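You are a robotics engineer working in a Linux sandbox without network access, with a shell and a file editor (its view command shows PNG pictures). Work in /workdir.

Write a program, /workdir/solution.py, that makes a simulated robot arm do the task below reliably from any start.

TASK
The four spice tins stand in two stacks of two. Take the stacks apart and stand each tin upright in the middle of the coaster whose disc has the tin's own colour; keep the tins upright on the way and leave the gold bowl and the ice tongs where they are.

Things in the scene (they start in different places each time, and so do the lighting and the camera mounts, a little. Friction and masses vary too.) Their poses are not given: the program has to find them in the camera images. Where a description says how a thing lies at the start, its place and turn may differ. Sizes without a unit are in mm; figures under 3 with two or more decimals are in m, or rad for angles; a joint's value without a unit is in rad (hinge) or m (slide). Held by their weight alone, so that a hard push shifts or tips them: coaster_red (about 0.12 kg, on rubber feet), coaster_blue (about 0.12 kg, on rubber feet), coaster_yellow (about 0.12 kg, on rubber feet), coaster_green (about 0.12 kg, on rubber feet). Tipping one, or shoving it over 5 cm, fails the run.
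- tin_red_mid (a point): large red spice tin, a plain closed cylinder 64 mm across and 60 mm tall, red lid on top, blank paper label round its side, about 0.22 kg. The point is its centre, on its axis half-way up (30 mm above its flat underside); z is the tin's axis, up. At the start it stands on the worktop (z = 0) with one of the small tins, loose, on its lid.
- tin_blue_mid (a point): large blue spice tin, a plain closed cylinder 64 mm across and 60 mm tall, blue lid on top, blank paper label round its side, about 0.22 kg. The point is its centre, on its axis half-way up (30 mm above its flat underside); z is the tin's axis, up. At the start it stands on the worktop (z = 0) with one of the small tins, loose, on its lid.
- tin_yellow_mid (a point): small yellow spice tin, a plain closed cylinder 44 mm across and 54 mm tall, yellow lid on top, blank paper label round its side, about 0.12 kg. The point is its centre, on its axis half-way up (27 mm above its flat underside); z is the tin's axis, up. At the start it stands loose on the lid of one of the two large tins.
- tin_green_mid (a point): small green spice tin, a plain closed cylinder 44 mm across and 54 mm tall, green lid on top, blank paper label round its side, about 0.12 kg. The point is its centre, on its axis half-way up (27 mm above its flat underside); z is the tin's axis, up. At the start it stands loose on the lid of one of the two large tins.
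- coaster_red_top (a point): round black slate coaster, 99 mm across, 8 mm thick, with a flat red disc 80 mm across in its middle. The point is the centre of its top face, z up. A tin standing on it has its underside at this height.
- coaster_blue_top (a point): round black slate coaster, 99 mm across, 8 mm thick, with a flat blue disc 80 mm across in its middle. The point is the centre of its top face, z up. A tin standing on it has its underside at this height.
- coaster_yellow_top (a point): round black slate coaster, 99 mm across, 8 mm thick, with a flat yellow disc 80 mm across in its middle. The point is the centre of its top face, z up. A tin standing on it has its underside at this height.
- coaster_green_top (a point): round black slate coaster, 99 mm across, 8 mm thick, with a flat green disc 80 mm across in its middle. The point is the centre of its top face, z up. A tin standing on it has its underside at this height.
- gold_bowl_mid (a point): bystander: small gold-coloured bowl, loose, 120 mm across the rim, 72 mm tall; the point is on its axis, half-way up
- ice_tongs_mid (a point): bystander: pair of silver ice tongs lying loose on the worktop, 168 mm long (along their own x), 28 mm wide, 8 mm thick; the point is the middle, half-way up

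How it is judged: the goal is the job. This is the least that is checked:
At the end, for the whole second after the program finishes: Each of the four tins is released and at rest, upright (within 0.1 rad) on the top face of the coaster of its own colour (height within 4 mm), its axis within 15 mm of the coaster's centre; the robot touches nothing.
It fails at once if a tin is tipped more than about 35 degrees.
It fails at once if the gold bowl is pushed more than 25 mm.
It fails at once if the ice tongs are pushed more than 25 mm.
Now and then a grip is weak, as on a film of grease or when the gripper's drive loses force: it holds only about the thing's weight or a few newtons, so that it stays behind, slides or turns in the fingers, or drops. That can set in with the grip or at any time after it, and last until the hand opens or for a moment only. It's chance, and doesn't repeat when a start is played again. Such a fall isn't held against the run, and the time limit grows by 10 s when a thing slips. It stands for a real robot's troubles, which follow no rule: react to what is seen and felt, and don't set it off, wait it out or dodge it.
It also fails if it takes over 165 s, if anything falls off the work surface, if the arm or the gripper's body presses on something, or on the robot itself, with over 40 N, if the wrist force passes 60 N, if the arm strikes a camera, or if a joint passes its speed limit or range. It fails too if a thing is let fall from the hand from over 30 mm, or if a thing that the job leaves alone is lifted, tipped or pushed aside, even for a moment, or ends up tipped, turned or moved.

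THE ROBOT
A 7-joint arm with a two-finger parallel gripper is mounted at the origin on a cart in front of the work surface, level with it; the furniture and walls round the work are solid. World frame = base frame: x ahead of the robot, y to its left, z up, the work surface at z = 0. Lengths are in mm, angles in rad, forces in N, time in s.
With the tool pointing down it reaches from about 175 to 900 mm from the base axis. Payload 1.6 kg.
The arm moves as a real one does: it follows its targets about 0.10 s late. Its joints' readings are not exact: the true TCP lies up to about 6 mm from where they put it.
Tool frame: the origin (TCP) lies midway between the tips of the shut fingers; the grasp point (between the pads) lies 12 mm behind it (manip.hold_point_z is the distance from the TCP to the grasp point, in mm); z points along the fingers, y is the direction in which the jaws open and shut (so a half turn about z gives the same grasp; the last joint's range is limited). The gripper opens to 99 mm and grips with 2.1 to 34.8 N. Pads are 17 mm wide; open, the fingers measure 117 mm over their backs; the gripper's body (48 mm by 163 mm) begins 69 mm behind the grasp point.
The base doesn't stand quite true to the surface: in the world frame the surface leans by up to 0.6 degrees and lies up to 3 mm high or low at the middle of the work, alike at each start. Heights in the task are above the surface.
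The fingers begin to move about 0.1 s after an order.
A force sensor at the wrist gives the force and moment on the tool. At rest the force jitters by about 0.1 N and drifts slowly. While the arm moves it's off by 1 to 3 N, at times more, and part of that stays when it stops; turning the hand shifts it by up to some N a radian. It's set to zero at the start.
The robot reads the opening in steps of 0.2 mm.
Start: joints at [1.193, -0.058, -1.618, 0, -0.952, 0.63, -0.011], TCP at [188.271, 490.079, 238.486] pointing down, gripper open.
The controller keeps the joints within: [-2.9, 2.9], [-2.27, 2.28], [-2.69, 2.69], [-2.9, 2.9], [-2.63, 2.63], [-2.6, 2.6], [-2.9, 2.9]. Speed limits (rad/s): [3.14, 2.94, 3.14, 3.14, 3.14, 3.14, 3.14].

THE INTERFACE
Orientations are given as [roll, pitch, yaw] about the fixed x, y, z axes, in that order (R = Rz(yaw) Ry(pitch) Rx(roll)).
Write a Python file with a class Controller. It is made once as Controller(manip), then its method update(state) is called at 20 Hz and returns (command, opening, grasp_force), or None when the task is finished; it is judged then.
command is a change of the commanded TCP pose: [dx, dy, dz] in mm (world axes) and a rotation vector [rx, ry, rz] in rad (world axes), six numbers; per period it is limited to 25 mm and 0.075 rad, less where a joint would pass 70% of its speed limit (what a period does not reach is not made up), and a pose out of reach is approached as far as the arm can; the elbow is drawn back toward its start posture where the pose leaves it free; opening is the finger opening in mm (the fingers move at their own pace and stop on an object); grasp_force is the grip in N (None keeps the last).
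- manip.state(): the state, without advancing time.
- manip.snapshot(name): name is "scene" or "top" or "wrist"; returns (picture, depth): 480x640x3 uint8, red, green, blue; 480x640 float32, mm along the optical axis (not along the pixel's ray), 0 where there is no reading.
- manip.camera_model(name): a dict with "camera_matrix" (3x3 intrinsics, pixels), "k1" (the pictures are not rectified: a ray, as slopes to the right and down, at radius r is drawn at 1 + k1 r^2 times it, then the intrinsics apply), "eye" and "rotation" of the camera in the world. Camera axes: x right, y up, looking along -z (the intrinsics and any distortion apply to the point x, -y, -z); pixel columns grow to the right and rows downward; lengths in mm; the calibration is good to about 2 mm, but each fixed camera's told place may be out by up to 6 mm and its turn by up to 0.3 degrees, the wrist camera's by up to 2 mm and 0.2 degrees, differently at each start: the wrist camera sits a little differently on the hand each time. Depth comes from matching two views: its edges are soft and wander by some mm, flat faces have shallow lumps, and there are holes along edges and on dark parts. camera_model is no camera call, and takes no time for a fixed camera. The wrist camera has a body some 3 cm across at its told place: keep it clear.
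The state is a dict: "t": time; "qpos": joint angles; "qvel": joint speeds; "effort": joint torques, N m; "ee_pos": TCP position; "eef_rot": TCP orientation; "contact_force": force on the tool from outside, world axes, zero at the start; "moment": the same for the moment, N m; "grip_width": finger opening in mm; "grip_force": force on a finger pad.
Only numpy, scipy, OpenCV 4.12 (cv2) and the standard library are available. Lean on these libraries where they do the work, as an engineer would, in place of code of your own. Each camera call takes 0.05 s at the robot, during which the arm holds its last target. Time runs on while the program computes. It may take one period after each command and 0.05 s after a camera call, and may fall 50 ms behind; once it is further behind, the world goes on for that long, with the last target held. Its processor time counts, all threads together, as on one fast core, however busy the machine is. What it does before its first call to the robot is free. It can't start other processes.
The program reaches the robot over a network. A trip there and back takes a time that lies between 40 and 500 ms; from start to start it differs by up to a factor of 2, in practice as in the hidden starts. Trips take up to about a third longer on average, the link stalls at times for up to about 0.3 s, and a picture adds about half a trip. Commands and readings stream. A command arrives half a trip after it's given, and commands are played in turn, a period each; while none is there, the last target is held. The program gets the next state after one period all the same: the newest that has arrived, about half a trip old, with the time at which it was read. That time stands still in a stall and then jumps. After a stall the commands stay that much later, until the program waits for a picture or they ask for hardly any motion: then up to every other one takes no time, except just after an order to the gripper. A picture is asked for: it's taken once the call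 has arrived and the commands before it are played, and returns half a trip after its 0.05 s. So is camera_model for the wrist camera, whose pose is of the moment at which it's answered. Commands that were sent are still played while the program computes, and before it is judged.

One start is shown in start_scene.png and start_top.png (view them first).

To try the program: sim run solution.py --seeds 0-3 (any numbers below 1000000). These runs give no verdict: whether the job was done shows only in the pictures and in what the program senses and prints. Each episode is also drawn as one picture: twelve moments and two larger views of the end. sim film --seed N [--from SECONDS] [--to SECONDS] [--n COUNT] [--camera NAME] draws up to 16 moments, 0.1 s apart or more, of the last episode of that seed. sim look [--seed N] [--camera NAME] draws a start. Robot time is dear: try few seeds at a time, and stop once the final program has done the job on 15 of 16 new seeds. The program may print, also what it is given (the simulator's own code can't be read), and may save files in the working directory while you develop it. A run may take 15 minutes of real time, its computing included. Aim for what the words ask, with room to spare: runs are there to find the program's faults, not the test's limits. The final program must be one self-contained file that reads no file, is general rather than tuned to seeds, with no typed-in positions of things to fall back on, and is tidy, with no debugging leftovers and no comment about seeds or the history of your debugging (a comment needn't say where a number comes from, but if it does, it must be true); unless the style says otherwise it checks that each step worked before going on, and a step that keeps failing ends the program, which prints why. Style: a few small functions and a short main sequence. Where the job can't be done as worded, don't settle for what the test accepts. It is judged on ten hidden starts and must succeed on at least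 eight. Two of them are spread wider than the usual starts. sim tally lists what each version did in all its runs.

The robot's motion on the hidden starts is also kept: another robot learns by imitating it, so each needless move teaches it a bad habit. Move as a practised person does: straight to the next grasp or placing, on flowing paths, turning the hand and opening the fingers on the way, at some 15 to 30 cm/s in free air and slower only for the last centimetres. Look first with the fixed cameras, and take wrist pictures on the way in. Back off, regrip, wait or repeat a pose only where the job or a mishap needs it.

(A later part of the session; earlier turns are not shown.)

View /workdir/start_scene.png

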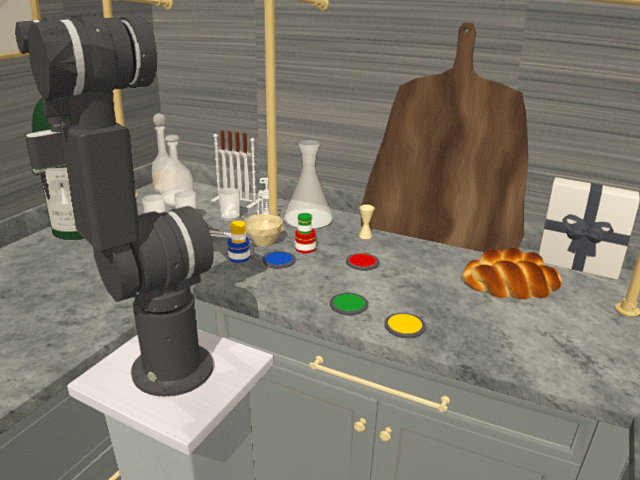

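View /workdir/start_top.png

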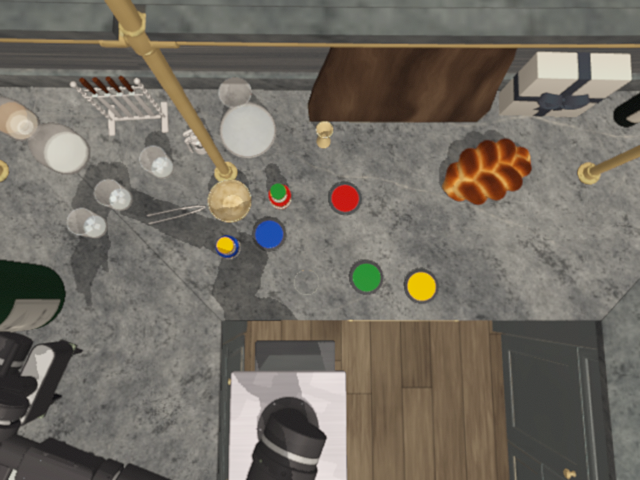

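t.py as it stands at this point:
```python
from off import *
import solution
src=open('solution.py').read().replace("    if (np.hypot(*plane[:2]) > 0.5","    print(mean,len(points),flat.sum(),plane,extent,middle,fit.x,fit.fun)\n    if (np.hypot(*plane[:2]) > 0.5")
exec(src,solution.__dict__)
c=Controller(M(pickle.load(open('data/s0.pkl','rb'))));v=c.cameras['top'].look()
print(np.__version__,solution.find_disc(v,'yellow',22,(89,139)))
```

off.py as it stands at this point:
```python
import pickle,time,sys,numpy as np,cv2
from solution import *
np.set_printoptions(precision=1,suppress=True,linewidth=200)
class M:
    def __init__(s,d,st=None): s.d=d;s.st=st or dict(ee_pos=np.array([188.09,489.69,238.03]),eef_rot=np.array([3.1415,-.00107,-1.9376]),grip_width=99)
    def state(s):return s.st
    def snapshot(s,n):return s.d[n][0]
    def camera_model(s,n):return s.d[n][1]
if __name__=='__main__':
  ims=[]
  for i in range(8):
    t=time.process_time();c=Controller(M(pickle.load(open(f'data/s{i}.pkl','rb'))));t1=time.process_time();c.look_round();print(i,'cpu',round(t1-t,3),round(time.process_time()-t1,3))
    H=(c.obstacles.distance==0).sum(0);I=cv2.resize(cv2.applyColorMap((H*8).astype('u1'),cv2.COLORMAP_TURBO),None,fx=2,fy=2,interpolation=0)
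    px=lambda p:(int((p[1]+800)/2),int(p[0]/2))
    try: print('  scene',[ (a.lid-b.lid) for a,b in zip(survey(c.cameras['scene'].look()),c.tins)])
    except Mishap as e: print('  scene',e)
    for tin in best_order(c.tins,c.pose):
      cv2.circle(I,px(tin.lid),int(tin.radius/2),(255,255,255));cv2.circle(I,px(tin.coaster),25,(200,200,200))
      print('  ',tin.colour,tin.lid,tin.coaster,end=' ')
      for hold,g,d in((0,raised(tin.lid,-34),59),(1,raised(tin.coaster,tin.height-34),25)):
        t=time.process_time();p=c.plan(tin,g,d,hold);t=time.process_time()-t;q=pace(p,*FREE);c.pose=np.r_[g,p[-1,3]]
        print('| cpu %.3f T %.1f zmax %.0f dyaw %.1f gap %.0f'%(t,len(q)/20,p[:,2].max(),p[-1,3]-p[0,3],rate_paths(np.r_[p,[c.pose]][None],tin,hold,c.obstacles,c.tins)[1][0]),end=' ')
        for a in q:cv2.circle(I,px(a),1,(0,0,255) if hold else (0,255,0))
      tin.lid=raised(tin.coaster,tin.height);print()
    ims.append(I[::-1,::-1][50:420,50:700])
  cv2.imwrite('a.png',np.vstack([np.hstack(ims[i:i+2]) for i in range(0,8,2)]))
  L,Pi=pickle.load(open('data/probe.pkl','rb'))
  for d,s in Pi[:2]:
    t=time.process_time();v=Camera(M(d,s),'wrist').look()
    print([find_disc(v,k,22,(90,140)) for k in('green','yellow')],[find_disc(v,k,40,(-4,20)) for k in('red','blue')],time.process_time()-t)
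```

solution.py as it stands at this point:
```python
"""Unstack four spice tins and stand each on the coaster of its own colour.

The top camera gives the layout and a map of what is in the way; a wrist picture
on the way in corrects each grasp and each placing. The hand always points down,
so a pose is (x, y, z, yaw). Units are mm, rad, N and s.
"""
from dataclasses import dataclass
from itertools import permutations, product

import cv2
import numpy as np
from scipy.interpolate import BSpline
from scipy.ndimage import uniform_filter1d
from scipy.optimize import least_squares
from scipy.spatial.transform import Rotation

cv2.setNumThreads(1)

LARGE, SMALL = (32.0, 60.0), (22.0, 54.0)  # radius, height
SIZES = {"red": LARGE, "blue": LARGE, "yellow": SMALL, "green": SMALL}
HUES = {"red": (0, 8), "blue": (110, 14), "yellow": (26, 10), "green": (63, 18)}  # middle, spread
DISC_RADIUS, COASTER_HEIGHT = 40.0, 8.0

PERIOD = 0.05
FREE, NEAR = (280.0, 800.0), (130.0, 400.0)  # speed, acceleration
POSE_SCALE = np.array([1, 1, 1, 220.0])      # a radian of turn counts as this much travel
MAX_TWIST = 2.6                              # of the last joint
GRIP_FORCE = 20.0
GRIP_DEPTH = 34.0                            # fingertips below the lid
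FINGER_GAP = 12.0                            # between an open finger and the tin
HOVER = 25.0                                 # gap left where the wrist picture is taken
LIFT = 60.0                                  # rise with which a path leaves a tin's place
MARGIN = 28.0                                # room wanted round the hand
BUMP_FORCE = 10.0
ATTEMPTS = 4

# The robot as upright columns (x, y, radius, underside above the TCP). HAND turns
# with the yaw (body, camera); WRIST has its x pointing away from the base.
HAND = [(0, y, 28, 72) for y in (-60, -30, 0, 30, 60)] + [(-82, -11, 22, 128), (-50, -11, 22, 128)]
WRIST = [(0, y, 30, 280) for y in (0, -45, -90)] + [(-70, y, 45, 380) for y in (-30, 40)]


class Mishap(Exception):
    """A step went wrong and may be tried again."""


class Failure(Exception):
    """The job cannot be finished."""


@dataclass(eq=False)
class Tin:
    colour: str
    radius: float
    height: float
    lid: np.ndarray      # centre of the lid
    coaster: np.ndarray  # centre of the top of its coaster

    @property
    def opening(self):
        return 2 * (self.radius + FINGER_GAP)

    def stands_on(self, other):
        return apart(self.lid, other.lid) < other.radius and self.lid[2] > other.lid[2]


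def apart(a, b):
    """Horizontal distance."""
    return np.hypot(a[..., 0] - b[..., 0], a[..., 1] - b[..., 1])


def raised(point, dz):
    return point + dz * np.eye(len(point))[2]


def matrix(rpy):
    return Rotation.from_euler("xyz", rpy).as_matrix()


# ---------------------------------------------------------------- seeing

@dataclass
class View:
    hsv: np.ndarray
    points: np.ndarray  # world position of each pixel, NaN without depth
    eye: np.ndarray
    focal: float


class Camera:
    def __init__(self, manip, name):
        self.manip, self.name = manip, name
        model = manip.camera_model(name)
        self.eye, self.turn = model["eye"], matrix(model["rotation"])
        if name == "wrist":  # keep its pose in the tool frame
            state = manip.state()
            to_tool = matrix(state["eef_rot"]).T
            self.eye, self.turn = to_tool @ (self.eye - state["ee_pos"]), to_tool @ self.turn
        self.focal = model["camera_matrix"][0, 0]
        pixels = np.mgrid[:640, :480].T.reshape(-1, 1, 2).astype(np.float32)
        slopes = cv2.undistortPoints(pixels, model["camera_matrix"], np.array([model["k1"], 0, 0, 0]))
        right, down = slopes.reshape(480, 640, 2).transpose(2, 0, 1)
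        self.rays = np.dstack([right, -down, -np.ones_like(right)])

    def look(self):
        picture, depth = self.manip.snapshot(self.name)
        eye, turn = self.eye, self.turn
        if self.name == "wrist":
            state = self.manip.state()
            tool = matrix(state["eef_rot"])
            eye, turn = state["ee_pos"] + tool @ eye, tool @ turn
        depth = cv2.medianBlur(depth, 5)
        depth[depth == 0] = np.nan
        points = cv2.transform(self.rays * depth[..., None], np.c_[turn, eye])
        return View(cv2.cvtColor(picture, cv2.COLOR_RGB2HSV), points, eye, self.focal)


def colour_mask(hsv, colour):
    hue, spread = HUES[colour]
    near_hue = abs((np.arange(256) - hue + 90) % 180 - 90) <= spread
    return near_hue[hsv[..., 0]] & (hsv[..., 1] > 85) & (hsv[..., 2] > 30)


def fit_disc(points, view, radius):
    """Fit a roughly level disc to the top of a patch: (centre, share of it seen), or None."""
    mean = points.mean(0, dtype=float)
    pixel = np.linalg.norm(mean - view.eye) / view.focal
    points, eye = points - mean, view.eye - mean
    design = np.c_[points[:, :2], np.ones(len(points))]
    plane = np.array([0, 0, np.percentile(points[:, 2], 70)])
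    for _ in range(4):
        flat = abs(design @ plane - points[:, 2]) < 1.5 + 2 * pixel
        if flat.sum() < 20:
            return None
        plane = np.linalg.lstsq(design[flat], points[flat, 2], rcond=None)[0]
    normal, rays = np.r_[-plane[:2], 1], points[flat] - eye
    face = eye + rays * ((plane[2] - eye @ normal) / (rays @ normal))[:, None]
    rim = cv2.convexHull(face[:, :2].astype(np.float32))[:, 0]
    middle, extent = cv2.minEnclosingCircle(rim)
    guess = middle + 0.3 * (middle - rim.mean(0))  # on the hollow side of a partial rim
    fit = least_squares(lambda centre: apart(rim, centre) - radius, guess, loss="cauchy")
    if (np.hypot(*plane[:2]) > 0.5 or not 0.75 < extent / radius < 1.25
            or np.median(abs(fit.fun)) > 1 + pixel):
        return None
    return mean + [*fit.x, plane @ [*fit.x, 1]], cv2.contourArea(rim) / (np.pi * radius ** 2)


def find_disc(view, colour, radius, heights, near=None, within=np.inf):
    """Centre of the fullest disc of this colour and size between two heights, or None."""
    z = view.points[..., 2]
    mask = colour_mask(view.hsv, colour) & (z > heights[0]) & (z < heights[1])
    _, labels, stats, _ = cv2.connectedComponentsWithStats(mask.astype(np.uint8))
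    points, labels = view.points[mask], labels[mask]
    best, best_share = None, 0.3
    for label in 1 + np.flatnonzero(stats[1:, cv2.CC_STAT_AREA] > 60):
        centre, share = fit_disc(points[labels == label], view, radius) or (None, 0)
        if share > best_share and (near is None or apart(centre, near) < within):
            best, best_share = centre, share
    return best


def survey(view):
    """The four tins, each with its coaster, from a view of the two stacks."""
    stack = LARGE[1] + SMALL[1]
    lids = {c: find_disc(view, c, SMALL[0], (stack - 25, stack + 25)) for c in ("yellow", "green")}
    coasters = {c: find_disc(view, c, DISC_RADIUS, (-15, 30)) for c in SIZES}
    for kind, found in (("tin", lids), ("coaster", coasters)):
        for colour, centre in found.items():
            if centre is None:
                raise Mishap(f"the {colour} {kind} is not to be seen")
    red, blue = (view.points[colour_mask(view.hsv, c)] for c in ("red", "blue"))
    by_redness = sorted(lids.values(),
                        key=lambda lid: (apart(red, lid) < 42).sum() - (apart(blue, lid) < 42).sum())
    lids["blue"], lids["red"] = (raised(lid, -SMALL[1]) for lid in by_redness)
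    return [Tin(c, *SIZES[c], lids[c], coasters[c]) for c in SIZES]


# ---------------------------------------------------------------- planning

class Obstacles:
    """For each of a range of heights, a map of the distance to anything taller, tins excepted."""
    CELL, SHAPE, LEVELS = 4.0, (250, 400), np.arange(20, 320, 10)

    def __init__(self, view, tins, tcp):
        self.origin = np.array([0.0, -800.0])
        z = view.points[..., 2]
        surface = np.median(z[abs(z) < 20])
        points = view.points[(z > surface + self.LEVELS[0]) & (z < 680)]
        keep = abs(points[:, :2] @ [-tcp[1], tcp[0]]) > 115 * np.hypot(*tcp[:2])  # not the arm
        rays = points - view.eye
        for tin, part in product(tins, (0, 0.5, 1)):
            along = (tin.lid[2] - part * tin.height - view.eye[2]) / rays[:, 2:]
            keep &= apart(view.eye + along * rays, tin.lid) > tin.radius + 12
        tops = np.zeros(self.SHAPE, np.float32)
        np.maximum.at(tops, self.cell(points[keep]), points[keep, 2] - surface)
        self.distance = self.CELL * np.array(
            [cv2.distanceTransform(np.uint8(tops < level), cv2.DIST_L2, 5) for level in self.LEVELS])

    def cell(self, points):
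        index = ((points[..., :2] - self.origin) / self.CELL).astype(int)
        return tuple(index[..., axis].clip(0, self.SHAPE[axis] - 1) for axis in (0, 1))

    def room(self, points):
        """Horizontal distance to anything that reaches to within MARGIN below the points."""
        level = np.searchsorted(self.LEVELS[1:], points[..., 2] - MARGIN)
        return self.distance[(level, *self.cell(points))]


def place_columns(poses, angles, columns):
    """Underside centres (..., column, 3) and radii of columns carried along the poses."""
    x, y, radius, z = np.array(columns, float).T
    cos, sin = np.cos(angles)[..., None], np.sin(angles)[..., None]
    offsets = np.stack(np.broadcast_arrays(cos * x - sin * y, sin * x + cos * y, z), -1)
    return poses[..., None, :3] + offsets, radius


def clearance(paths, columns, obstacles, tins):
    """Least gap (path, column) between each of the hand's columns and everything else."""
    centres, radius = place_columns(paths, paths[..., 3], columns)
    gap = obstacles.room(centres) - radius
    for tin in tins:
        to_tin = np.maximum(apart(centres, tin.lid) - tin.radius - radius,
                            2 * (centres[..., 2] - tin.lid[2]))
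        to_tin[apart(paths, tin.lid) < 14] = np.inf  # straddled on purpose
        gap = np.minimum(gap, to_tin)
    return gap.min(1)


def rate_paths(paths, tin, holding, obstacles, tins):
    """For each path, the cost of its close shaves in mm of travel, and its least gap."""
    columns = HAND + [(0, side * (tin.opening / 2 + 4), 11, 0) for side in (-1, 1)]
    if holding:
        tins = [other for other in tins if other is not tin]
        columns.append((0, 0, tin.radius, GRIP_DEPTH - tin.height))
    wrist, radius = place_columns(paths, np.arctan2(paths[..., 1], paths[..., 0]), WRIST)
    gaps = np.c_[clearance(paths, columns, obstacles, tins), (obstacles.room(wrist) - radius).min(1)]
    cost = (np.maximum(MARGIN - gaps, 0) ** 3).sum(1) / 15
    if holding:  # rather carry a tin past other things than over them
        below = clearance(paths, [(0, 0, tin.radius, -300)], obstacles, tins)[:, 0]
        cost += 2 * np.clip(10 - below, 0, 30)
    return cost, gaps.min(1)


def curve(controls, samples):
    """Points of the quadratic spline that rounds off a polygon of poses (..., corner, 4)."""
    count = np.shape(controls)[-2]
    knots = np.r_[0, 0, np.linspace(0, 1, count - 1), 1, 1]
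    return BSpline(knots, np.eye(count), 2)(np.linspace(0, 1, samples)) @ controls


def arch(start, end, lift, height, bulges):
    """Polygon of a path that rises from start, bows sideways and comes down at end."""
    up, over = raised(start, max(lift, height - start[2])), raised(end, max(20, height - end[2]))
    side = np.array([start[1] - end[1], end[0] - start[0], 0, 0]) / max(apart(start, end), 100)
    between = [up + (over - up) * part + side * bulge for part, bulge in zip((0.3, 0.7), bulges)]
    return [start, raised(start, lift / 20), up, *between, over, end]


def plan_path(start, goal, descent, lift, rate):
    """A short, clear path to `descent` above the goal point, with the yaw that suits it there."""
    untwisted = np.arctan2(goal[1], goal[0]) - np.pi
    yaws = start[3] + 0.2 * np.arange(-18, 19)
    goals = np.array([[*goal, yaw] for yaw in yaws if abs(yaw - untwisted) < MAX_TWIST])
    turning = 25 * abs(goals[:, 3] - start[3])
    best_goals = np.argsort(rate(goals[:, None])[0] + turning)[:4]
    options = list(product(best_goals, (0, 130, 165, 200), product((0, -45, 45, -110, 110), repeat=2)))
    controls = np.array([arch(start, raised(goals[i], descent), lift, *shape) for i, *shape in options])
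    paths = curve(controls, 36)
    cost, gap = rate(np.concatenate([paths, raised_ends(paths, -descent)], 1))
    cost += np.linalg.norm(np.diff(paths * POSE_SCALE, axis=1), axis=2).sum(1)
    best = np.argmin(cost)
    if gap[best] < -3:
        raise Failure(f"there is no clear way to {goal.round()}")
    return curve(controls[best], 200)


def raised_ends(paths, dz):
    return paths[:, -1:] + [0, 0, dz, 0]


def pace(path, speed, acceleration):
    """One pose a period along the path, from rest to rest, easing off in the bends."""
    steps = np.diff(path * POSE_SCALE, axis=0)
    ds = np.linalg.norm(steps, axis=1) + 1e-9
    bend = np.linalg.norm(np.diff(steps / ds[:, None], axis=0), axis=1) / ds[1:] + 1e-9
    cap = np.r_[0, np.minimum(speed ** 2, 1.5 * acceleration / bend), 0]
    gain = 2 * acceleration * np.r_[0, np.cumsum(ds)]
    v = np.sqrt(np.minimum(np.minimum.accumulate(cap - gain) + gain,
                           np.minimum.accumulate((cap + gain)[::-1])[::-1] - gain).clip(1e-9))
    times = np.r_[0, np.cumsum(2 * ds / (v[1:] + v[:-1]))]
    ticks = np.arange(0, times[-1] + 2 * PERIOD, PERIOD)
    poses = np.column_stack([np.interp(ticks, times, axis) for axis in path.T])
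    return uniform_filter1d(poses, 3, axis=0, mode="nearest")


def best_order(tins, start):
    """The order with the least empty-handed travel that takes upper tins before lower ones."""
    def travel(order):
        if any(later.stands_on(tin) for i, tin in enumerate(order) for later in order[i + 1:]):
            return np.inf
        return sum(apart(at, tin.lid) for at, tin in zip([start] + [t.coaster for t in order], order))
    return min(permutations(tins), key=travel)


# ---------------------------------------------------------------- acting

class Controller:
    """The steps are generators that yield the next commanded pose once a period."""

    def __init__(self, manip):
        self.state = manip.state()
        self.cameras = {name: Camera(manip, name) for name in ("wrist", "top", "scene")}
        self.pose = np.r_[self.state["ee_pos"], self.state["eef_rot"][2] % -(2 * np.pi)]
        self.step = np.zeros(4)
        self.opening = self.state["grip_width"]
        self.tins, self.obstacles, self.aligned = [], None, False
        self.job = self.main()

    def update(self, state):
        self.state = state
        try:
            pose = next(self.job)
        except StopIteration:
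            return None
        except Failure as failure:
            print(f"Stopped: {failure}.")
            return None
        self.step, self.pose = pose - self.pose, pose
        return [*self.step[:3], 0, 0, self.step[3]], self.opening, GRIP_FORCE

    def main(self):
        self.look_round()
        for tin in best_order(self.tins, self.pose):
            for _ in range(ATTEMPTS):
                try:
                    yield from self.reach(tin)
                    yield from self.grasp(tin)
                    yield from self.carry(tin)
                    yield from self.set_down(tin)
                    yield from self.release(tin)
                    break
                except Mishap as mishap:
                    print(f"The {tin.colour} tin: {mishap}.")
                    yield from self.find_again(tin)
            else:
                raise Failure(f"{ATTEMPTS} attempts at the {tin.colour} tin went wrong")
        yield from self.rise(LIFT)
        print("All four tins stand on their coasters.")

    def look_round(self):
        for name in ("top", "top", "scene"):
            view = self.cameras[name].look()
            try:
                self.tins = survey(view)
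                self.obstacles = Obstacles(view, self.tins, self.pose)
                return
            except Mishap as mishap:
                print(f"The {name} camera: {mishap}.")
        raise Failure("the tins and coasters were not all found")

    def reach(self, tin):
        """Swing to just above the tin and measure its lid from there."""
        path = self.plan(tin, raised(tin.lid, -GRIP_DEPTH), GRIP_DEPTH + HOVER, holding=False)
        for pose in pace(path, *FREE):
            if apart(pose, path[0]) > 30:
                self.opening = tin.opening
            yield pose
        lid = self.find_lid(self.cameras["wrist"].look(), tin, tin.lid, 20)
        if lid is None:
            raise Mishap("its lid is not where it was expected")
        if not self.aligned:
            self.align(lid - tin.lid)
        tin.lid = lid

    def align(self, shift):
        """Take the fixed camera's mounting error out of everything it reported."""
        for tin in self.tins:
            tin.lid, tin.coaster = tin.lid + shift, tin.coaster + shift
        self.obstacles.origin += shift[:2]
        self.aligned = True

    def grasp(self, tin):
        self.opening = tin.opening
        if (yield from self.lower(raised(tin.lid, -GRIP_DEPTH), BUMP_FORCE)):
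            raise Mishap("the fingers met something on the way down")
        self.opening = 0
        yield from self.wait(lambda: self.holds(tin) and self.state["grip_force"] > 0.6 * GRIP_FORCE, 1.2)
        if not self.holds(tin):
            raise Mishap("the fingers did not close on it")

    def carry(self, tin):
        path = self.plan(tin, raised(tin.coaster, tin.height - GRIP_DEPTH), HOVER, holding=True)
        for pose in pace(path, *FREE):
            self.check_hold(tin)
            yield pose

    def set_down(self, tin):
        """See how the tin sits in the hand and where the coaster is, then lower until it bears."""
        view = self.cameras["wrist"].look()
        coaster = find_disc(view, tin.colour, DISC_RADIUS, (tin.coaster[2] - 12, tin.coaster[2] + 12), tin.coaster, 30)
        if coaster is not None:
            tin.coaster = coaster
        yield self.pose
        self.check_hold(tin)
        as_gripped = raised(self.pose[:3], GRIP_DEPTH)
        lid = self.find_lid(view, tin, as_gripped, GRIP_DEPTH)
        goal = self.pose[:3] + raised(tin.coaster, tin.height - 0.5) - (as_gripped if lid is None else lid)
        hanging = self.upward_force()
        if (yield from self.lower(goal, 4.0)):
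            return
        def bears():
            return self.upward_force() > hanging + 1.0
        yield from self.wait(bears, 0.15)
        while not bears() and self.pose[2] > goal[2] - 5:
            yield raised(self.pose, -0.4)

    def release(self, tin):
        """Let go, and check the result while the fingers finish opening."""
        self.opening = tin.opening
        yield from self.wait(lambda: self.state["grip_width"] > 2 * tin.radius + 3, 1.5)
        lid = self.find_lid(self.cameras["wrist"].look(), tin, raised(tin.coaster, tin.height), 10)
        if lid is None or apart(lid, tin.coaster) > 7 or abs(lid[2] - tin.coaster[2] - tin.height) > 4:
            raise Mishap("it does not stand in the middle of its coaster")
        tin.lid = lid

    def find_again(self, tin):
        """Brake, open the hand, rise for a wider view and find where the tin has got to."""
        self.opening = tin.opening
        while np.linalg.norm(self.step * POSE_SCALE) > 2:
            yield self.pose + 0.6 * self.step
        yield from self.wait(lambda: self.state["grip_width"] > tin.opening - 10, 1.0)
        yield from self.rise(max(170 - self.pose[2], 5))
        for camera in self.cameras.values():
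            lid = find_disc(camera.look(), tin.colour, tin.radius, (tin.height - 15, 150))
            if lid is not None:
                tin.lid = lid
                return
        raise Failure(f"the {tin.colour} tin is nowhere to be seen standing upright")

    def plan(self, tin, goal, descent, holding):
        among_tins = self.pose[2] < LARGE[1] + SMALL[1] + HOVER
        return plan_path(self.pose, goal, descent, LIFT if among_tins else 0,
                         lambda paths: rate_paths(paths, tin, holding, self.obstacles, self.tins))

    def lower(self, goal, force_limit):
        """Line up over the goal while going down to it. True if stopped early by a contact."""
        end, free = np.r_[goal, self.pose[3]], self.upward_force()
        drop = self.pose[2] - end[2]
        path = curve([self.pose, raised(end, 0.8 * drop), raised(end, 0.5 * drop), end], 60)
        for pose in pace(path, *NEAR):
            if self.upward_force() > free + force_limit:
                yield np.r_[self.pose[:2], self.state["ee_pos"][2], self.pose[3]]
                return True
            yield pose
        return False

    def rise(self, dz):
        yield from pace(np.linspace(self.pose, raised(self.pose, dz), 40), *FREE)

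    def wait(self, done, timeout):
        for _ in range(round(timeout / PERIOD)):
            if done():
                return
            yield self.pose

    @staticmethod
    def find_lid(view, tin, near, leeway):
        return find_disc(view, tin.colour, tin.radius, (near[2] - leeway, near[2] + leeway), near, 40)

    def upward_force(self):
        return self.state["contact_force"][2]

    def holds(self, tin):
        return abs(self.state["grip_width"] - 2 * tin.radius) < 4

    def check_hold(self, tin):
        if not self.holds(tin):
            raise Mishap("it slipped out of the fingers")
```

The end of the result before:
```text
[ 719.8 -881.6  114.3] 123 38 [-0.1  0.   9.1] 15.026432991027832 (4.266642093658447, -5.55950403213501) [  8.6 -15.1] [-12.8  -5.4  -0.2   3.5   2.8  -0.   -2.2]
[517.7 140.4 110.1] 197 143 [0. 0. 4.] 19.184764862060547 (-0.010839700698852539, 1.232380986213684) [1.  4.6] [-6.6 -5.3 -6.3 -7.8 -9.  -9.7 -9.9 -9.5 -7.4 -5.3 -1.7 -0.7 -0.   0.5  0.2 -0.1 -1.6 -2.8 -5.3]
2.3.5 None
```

```bash
cd /workdir; python3 - <<'E'
s=open('solution.py').read()
a=s.index('    guess = middle +');b=s.index('def find_disc')
s=s[:a]+'''    radius -= 1.5 * pixel  # soft depth edges eat into the rim
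    fit = least_squares(lambda centre: apart(rim, centre) - radius, middle,
                        loss="soft_l1", f_scale=0.5 + pixel)
    if (np.hypot(*plane[:2]) > 0.5 or not 0.75 < extent / radius < 1.3
            or np.median(abs(fit.fun)) > 1 + 2 * pixel):
        return None
    return mean + [*fit.x, plane @ [*fit.x, 1]], cv2.contourArea(rim) / (np.pi * radius ** 2)


'''+s[b:]
open('solution.py','w').write(s)
E
cat > t.py <<'E'
from off import *
import solution
src=open('solution.py').read().replace("        if share > best_share","        if share: print('   ',colour,radius,centre,round(share,2),np.median(view.hsv[mask][labels==label],axis=0))\n        if share > best_share")
exec(src,solution.__dict__)
for i in range(8):
  c=Controller(M(pickle.load(open(f'data/s{i}.pkl','rb'))));v=c.cameras['top'].look();print(i);solution.survey(v)
  print('gold',np.percentile(v.hsv[(apart(v.points,np.array([820,-100]))<25)&(v.points[...,2]>50)],[50,90],axis=0).ravel())
E
python3 t.py; python3 off.py
```

```text
0
    yellow 22.0 [ 723.2 -891.6  123.2] 0.42 [ 19. 122. 143.]
    yellow 22.0 [517.5 140.6 114.1] 0.88 [ 25. 216. 255.]
    green 22.0 [461.8 -46.  114.3] 0.84 [ 61. 137. 167.]
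    red 40.0 [ 639.4 -293.6    9.9] 1.33 [  2. 215. 206.]
    blue 40.0 [ 488.1 -255.5   11.6] 1.25 [110. 184. 180.]
    yellow 40.0 [730.6 846.7   5.3] 0.63 [ 20.  113.  190.5]
    yellow 40.0 [727.3 186.4   7.2] 0.79 [ 20. 111. 205.]
    yellow 40.0 [ 721.  -885.2   12.5] 0.8 [ 20. 115. 192.]
    yellow 40.0 [ 543.  -391.1    9.1] 1.39 [ 24. 255. 250.]
    green 40.0 [694.5  52.4   9.1] 1.25 [ 61. 148. 160.]
gold [ 20.  96. 198.  22. 103. 215.]
1
    yellow 22.0 [644.5  60.7 110.4] 1.1 [ 25. 255. 237.]
    green 22.0 [422.7 142.  109.6] 1.05 [ 62.  166.5 147. ]
    red 40.0 [ 405.6 -401.     6.1] 1.35 [  2. 212. 208.]
    blue 40.0 [ 661.5 -198.7    4.7] 1.28 [109. 187. 168.]
    yellow 40.0 [ 718.1 -878.8    5.1] 0.79 [ 22. 119. 177.]
    yellow 40.0 [717.1 196.3   6. ] 0.78 [ 22. 115. 186.]
    yellow 40.0 [607.4 193.9  18.8] 1.34 [ 20. 102. 198.]
    yellow 40.0 [ 440.3 -207.7    6.8] 1.36 [ 26. 243. 237.]
    green 40.0 [557.5 -62.    6.3] 1.25 [ 61. 157. 151.]
gold [ 20. 112. 173.  23. 116. 198.]
2
    yellow 22.0 [520.8 132.6 116.1] 1.08 [ 26. 223. 246.]
    green 22.0 [598.4 285.7 115.6] 1.16 [ 60. 132. 175.]
    red 40.0 [ 608.3 -152.2   12.1] 1.33 [  2. 223. 210.]
    blue 40.0 [ 437.2 -408.7   14.1] 1.28 [109. 207. 175.]
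    yellow 40.0 [ 725.  -883.8   14.9] 0.79 [ 21. 111. 192.]
    yellow 40.0 [665.9 118.2  22.1] 1.33 [ 20.  97. 204.]
    yellow 40.0 [ 597.  -387.2   13. ] 1.4 [ 25. 255. 246.]
    green 40.0 [585.7  -9.5  11.4] 1.22 [ 62. 159. 159.]
gold [ 20.  100.  187.5  22.  113.  228. ]
3
    yellow 22.0 [533.  -36.1 115.7] 1.09 [ 25. 191. 255.]
    green 22.0 [556.3 114.1 114.6] 1.0 [ 61.  124.5 173. ]
    red 40.0 [ 443.4 -152.8   13.3] 1.34 [  2. 160. 233.]
    blue 40.0 [ 453.8 -358.2   14.3] 1.28 [110. 151. 197.]
    yellow 40.0 [ 722.2 -890.7   15.1] 0.84 [ 20. 111. 193.]
    yellow 40.0 [720.8 180.3  10.2] 0.71 [ 20. 109. 197.]
    yellow 40.0 [720.5 839.4   7.4] 0.64 [ 20. 112. 186.]
    yellow 40.0 [691.3  23.   11.9] 1.37 [ 24. 212. 255.]
    yellow 40.0 [510.4 263.2  18.5] 0.39 [ 19.  91. 191.]
    yellow 40.0 [494.9 263.6  14.7] 0.59 [ 19.  92. 188.]
    green 40.0 [ 656.9 -154.    12. ] 1.22 [ 61. 128. 170.]
gold [ 20.   96.  191.   22.   99.  203.4]
4
    yellow 22.0 [467.6   9.9 108.1] 0.95 [ 31. 214. 229.]
    green 22.0 [636.5 129.5 106.3] 1.09 [ 61. 159. 172.]
    red 40.0 [ 462.6 -122.1    3.6] 1.33 [  2. 192. 223.]
    blue 40.0 [ 610.3 -166.9    4.6] 1.26 [109. 181. 198.]
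    yellow 40.0 [634.4 -17.5   4.6] 1.34 [ 31. 236. 227.]
    yellow 40.0 [511.1 307.2  22.8] 1.5 [ 20.  97. 196.]
    green 40.0 [ 444.  -269.3    5.3] 1.23 [ 61. 145. 180.]
gold [ 20. 101. 193.  23. 106. 198.]
5
    yellow 22.0 [524.2  -3.2 111.8] 1.25 [ 31. 208. 224.]
    green 22.0 [519.3 242.9 111. ] 1.09 [ 60. 149. 169.]
    red 40.0 [639.2  74.4  10.2] 1.31 [  2. 202. 218.]
    blue 40.0 [ 450.9 -137.     9.1] 1.23 [109. 148. 201.]
    yellow 40.0 [ 727.2 -891.9   17.9] 0.52 [ 22.   99.5 147. ]
    yellow 40.0 [723.6 854.6  17.3] 0.4 [ 22.  100.  149.5]
    yellow 40.0 [ 558.6 -279.2   10.1] 1.34 [ 31. 213. 224.]
    green 40.0 [ 513.1 -449.6    9.8] 1.27 [ 59. 143. 174.]
gold [ 20. 110. 190.  24. 114. 198.]
6
    yellow 22.0 [509.1 289.5 117.4] 1.29 [ 30. 204. 201.]
    green 22.0 [541.  109.3 116. ] 1.02 [ 60. 124. 162.]
    red 40.0 [693.  -11.4  15.2] 1.29 [  2. 173. 200.]
    blue 40.0 [ 567.1 -134.1   16.1] 1.26 [111. 147. 190.]
    yellow 40.0 [715.7 819.9   9.9] 0.45 [ 20.  95. 143.]
    yellow 40.0 [724.8 186.4  20.4] 0.46 [ 20.  90. 144.]
    yellow 40.0 [ 718.8 -888.8   22.6] 0.58 [ 21.  89. 152.]
    yellow 40.0 [609.6 215.   24.1] 1.24 [ 19.  92. 172.]
    yellow 40.0 [ 538.1 -303.8   15.9] 1.31 [ 31. 183. 202.]
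    green 40.0 [ 392.3 -388.8   17.3] 1.23 [ 61. 132. 157.]
gold [ 19.   99.5 162.   22.7 103.  166. ]
7
    yellow 22.0 [483.8 -51.3 112.8] 1.03 [ 30. 205. 212.]
    green 22.0 [445.5 160.3 111.4] 1.12 [ 61. 140. 160.]
    red 40.0 [ 601.3 -143.1   11.7] 1.36 [  2. 198. 211.]
    blue 40.0 [ 436.9 -195.5   10.1] 1.26 [110. 164. 186.]
    yellow 40.0 [ 725.3 -883.7   11.6] 0.77 [ 22. 102. 157.]
    yellow 40.0 [726.  188.8  13.6] 0.66 [ 22.   94.5 165. ]
    yellow 40.0 [588.5 203.7  23.3] 1.34 [ 19.  98. 176.]
    yellow 40.0 [ 564.8 -270.5   10.4] 1.34 [ 29. 221. 212.]
    green 40.0 [ 479.1 -425.1   13.9] 1.25 [ 61. 153. 152.]
gold [ 20.  105.  169.   25.  109.  173.1]
0 cpu 0.081 0.102
  scene the green tin is not to be seen
   yellow [517.5 140.6 114.1] [ 543.  -391.1    9.1] 
Traceback (most recent call last):
  File "/workdir/off.py", line 21, in <module>
    t=time.process_time();p=c.plan(tin,g,d,hold);t=time.process_time()-t;q=pace(p,*FREE);c.pose=np.r_[g,p[-1,3]]
                            ~~~~~~^^^^^^^^^^^^^^
  File "/workdir/solution.py", line 443, in plan
    return plan_path(self.pose, goal, descent, LIFT if among_tins else 0,
  File "/workdir/solution.py", line 274, in plan_path
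    raise Failure(f"there is no clear way to {goal.round()}")
solution.Failure: there is no clear way to [517. 141.  80.]
```

```bash
cd /workdir; python3 - <<'E'
s=open('solution.py').read()
s=s.replace('''    return near_hue[hsv[..., 0]] & (hsv[..., 1] > 85) & (hsv[..., 2] > 30)''','''    chroma = cv2.multiply(hsv[..., 1], hsv[..., 2], scale=1 / 255)
    return near_hue[hsv[..., 0]] & (hsv[..., 1] > 70) & (chroma > 20)''')
s=s.replace('radius -= 1.5 * pixel','radius -= pixel').replace('0.75 < extent / radius < 1.3','0.7 < extent / radius < 1.3')
a=s.index('def find_disc');b=s.index('def survey')
s=s[:a]+'''def find_disc(view, colour, radius, heights, near=None):
    """Centre of the fullest, purest disc of this colour and size between two heights, or None."""
    z = view.points[..., 2]
    mask = colour_mask(view.hsv, colour) & (z > heights[0]) & (z < heights[1])
    _, labels, stats, _ = cv2.connectedComponentsWithStats(mask.astype(np.uint8))
    points, saturations, labels = view.points[mask], view.hsv[mask, 1], labels[mask]
    best, best_score = None, 0
    for label in 1 + np.flatnonzero(stats[1:, cv2.CC_STAT_AREA] > 60):
        saturation = np.median(saturations[labels == label])
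        if near is None and colour == "yellow" and saturation < BRASS_SATURATION:
            continue
        centre, share = fit_disc(points[labels == label], view, radius) or (None, 0)
        score = min(share, 1) * saturation
        if share > 0.3 and score > best_score and (near is None or apart(centre, near) < 35):
            best, best_score = centre, score
    return best


def find_near(view, colour, radius, near, leeway):
    """The same for a disc that is expected at a point, give or take `leeway` in height."""
    return find_disc(view, colour, radius, (near[2] - leeway, near[2] + leeway), near)


'''+s[b:]
s=s.replace('DISC_RADIUS, COASTER_HEIGHT = 40.0, 8.0','BRASS_SATURATION = 135                     # gold and brass are paler yellows than this\nDISC_RADIUS = 40.0')
a=s.index('    @staticmethod');b=s.index('    def upward_force')
s=s[:a]+s[b:]
import re
s=re.sub(r'self\.find_lid\((.*?), tin, ',r'find_near(\1, tin.colour, tin.radius, ',s)
s=s.replace('find_disc(view, tin.colour, DISC_RADIUS, (tin.coaster[2] - 12, tin.coaster[2] + 12), tin.coaster, 30)','find_near(view, tin.colour, DISC_RADIUS, tin.coaster, 12)')
open('solution.py','w').write(s)
E
cat > t.py <<'E'
from off import *
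ims=[]
for i in range(4):
  c=Controller(M(pickle.load(open(f'data/s{i}.pkl','rb'))));c.look_round()
  H=(c.obstacles.distance==0).sum(0);ims.append(cv2.resize(cv2.applyColorMap((H*8).astype('u1'),cv2.COLORMAP_TURBO),None,fx=2,fy=2,interpolation=0)[::-1,::-1])
cv2.imwrite('a.png',np.vstack([np.hstack(ims[i:i+2]) for i in range(0,4,2)]))
E
python3 t.py
```

View /workdir/a.png

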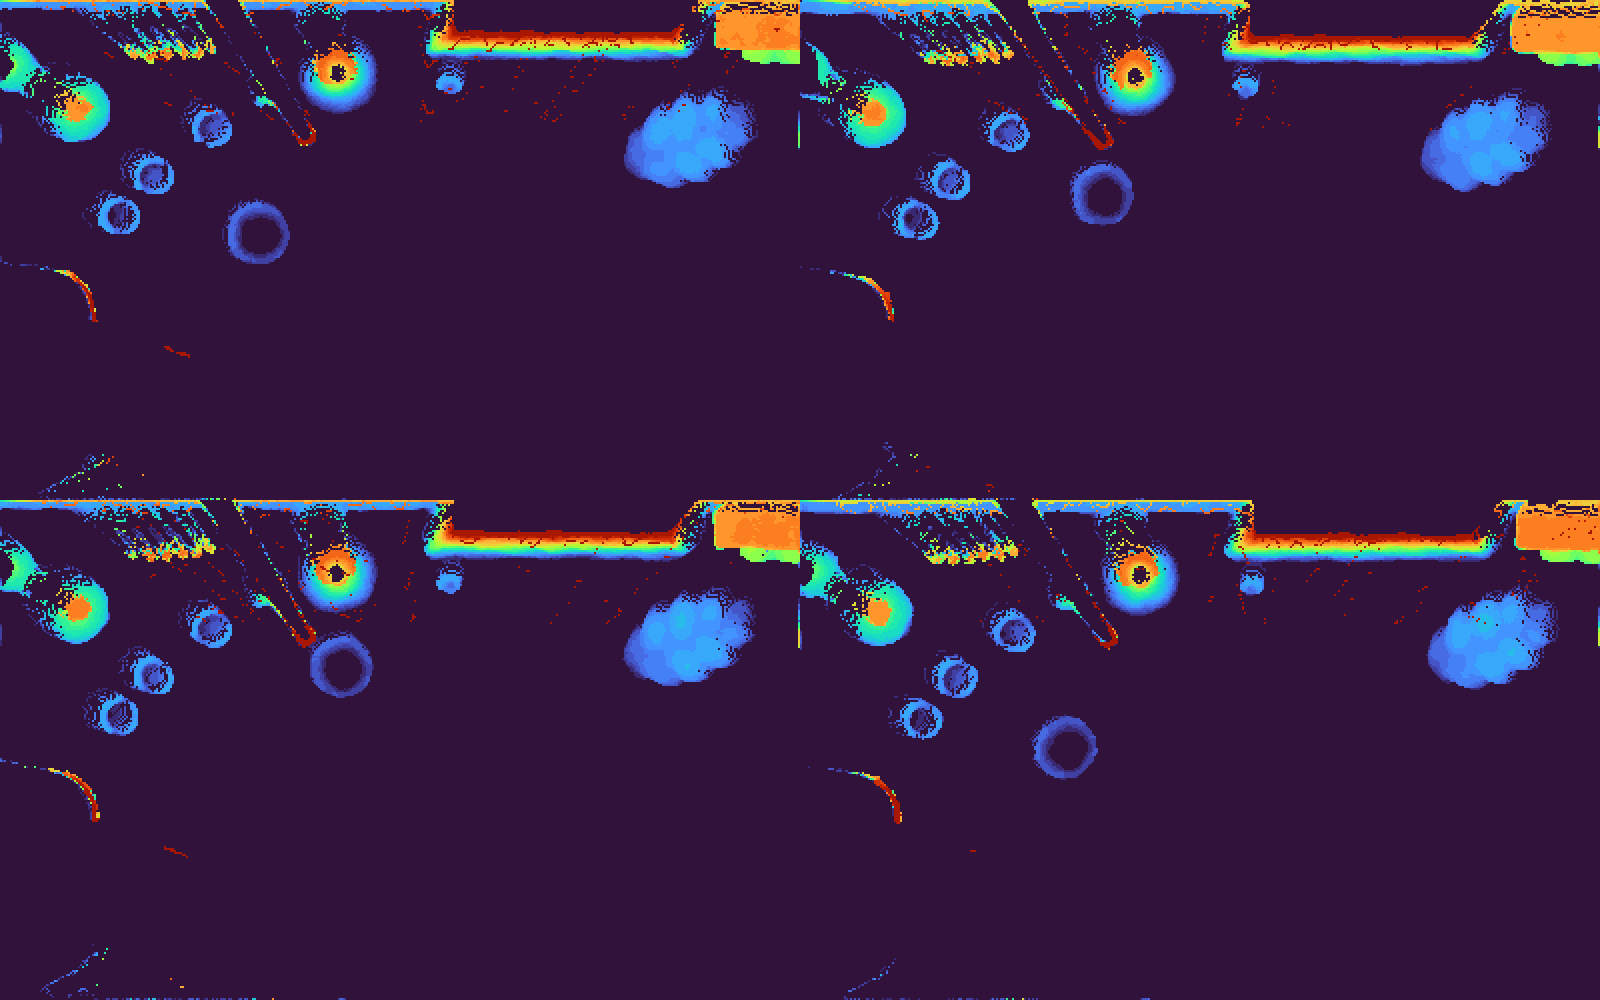

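```bash
cd /workdir; python3 - <<'E'
s=open('solution.py').read()
s=s.replace('''(z < 680)]
        keep = abs(points[:, :2] @ [-tcp[1], tcp[0]]) > 115 * np.hypot(*tcp[:2])  # not the arm
''','''(z < 420)]
        out = (points[:, :2] @ tcp[:2] / (tcp[:2] @ tcp[:2])).clip(0, 1)
        keep = apart(points, np.outer(out, tcp[:2])) > 160  # leave out the arm itself
''')
s=s.replace('''        tops = np.zeros(self.SHAPE, np.float32)
        np.maximum.at(tops, self.cell(points[keep]), points[keep, 2] - surface)
''','''        heights = np.maximum(points[keep, 2] - surface, BOWL_HEIGHT)  # thin rims read too low
        tops = np.zeros(self.SHAPE, np.float32)
        np.maximum.at(tops, self.cell(points[keep]), heights)
''').replace('DISC_RADIUS = 40.0','DISC_RADIUS = 40.0\nBOWL_HEIGHT = 72.0')
s=s.replace('''    cost, gap = rate(np.concatenate([paths, raised_ends(paths, -descent)], 1))''','''    cost, gap = rate(np.concatenate([paths, raised(paths[:, -1:], -descent)], 1))''')
s=s.replace('''def raised_ends(paths, dz):
    return paths[:, -1:] + [0, 0, dz, 0]


''','').replace('np.eye(len(point))[2]','np.eye(point.shape[-1])[2]')
open('solution.py','w').write(s)
E
python3 off.py
```

View /workdir/a.png

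```text
0 cpu 0.083 0.106
  scene the yellow tin is not to be seen
   yellow [517.7 140.5 114.1] [ 543.2 -389.7    9.2] | cpu 0.029 T 2.2 zmax 238 dyaw 0.0 gap 67 | cpu 0.030 T 2.6 zmax 133 dyaw 0.0 gap 29 
   green [462.3 -47.1 114.2] [692.9  51.8   9.1] | cpu 0.027 T 2.0 zmax 152 dyaw 0.0 gap 46 | cpu 0.028 T 1.8 zmax 133 dyaw -0.4 gap 30 
   red [517.7 140.5  60.1] [ 638.1 -292.9    9.8] | cpu 0.027 T 1.6 zmax 103 dyaw 0.0 gap 27 | cpu 0.027 T 2.4 zmax 85 dyaw 0.0 gap 27 
   blue [462.3 -47.1  60.2] [ 488.4 -254.8   11.5] | cpu 0.026 T 1.8 zmax 104 dyaw 0.0 gap 42 | cpu 0.026 T 1.5 zmax 86 dyaw 0.0 gap 71 
1 cpu 0.08 0.11
  scene the green tin is not to be seen
   green [423.2 141.4 109.7] [556.8 -62.5   6.3] | cpu 0.025 T 2.0 zmax 238 dyaw 0.0 gap 85 | cpu 0.026 T 1.7 zmax 128 dyaw 0.0 gap 60 
   yellow [644.7  60.8 110.4] [ 441.1 -206.7    6.8] | cpu 0.024 T 1.4 zmax 149 dyaw 0.0 gap 33 | cpu 0.026 T 2.0 zmax 129 dyaw 0.0 gap 27 
   blue [644.7  60.8  56.4] [ 660.4 -199.2    4.7] | cpu 0.026 T 1.9 zmax 99 dyaw 0.0 gap 26 | cpu 0.026 T 1.7 zmax 81 dyaw 0.0 gap 26 
   red [423.2 141.4  55.7] [ 405.5 -399.2    6.1] | cpu 0.026 T 2.2 zmax 99 dyaw 0.0 gap 37 | cpu 0.032 T 2.8 zmax 81 dyaw 0.0 gap 27 
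2 cpu 0.081 0.107
  scene the yellow tin is not to be seen
   green [598.3 284.7 115.6] [585.3 -10.3  11.4] | cpu 0.027 T 2.1 zmax 238 dyaw 0.0 gap 44 | cpu 0.032 T 2.0 zmax 140 dyaw 0.0 gap 27 
   red [598.3 284.7  61.6] [ 605.9 -151.4   12. ] | cpu 0.029 T 2.0 zmax 130 dyaw 0.0 gap 28 | cpu 0.031 T 2.7 zmax 165 dyaw 0.0 gap 28 
   yellow [520.3 132.4 116.1] [ 596.9 -386.3   13. ] | cpu 0.028 T 1.8 zmax 155 dyaw 0.0 gap 41 | cpu 0.029 T 2.6 zmax 135 dyaw 0.2 gap 24 
   blue [520.3 132.4  62.1] [ 437.  -407.6   14.1] | cpu 0.026 T 2.7 zmax 105 dyaw -0.8 gap 25 | cpu 0.026 T 2.7 zmax 88 dyaw 0.0 gap 30 
3 cpu 0.068 0.096
  scene the yellow tin is not to be seen
   green [556.4 113.6 114.6] [ 656.6 -152.4   11.9] | cpu 0.029 T 2.4 zmax 238 dyaw 0.0 gap 73 | cpu 0.029 T 1.9 zmax 133 dyaw 0.0 gap 37 
   yellow [533.1 -36.7 115.7] [690.2  22.1  12. ] | cpu 0.028 T 1.5 zmax 154 dyaw 0.0 gap 25 | cpu 0.032 T 1.4 zmax 134 dyaw 0.0 gap 43 
   red [533.1 -36.7  61.7] [ 443.7 -152.4   13.2] | cpu 0.029 T 1.4 zmax 105 dyaw 0.0 gap 43 | cpu 0.030 T 1.4 zmax 87 dyaw 0.0 gap 67 
   blue [556.4 113.6  60.6] [ 454.5 -357.8   14.3] | cpu 0.027 T 1.8 zmax 105 dyaw 0.0 gap 43 | cpu 0.029 T 2.5 zmax 86 dyaw 0.0 gap 25 
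4 cpu 0.079 0.086
  scene [array([-1.8,  2.7,  3.3]), array([-3.8,  1.7,  3.3]), array([-3.8,  1.7,  3.3]), array([-1.8,  2.7,  3.3])]
   green [636.2 129.1 106.4] [ 444.  -268.5    5.3] | cpu 0.031 T 2.6 zmax 238 dyaw 0.0 gap 29 | cpu 0.031 T 2.4 zmax 125 dyaw 0.0 gap 28 
   yellow [467.9   9.3 108.1] [634.4 -17.5   4.6] | cpu 0.030 T 1.8 zmax 146 dyaw 0.0 gap 49 | cpu 0.029 T 1.4 zmax 127 dyaw 0.0 gap 45 
   red [636.2 129.1  52.4] [ 463.8 -121.9    3.5] | cpu 0.030 T 1.4 zmax 96 dyaw 0.0 gap 26 | cpu 0.031 T 1.9 zmax 78 dyaw 0.0 gap 18 
   blue [467.9   9.3  54.1] [ 609.9 -166.1    4.6] | cpu 0.029 T 1.3 zmax 98 dyaw 0.0 gap 53 | cpu 0.029 T 1.6 zmax 79 dyaw 0.0 gap 27 
5 cpu 0.078 0.077
  scene the yellow tin is not to be seen
   green [519.4 242.2 111. ] [ 512.9 -448.5    9.8] | cpu 0.027 T 2.0 zmax 238 dyaw 0.0 gap 71 | cpu 0.030 T 3.5 zmax 136 dyaw 0.0 gap 37 
   yellow [524.8  -3.9 111.8] [ 556.4 -278.5   10.1] | cpu 0.027 T 2.4 zmax 150 dyaw 0.2 gap 29 | cpu 0.029 T 1.8 zmax 131 dyaw 0.0 gap 29 
   red [524.8  -3.9  57.8] [639.4  72.2  10.1] | cpu 0.028 T 1.8 zmax 101 dyaw 0.4 gap 24 | cpu 0.027 T 1.4 zmax 83 dyaw 0.0 gap 21 
   blue [519.4 242.2  57. ] [ 452.5 -136.3    9.2] | cpu 0.027 T 1.8 zmax 130 dyaw 0.0 gap 31 | cpu 0.028 T 2.6 zmax 165 dyaw 0.0 gap 40 
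6 cpu 0.074 0.087
  scene the yellow tin is not to be seen
   yellow [509.1 288.7 117.5] [ 535.9 -303.    15.9] | cpu 0.026 T 1.9 zmax 238 dyaw 0.4 gap 26 | cpu 0.031 T 3.0 zmax 136 dyaw 0.0 gap 26 
   green [541.3 108.4 115.9] [ 393.7 -389.6   17.2] | cpu 0.028 T 2.2 zmax 154 dyaw 0.0 gap 41 | cpu 0.029 T 2.6 zmax 135 dyaw 0.0 gap 41 
   red [541.3 108.4  61.9] [693.  -13.   15.2] | cpu 0.030 T 2.6 zmax 106 dyaw -0.2 gap 32 | cpu 0.028 T 1.5 zmax 88 dyaw 0.0 gap 32 
   blue [509.1 288.7  63.5] [ 566.8 -132.6   16.1] | cpu 0.026 T 2.3 zmax 130 dyaw 0.8 gap 24 | cpu 0.028 T 2.4 zmax 89 dyaw 0.0 gap 26 
7 cpu 0.071 0.095
  scene [array([-10.4,  -6.6,  -1.8]), array([-5. , -1. , -2.1]), array([-10.4,  -6.6,  -1.8]), array([-5. , -1. , -2.1])]
   green [445.9 159.6 111.4] [ 479.8 -424.7   13.9] | cpu 0.026 T 2.0 zmax 238 dyaw 0.0 gap 51 | cpu 0.029 T 3.0 zmax 131 dyaw 0.0 gap 48 
   yellow [484.3 -52.1 112.8] [ 565.6 -268.9   10.4] | cpu 0.027 T 2.0 zmax 151 dyaw 0.0 gap 43 | cpu 0.028 T 1.6 zmax 132 dyaw 0.0 gap 59 
   red [484.3 -52.1  58.8] [ 599.8 -142.4   11.8] | cpu 0.027 T 1.6 zmax 102 dyaw 0.0 gap 47 | cpu 0.028 T 1.4 zmax 85 dyaw 0.0 gap 77 
   blue [445.9 159.6  57.4] [ 437.1 -194.8   10.1] | cpu 0.026 T 1.9 zmax 102 dyaw -0.2 gap 33 | cpu 0.027 T 2.0 zmax 83 dyaw 0.0 gap 33 
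[array([455.4, -41.6, 114.4]), array([510.5, 139. , 113.7])] [None, None] 0.05057092900000004
[None, None] [array([ 631.8, -288.4,    7.8]), array([ 484.6, -253.1,    9.7])] 0.04965201800000063
```

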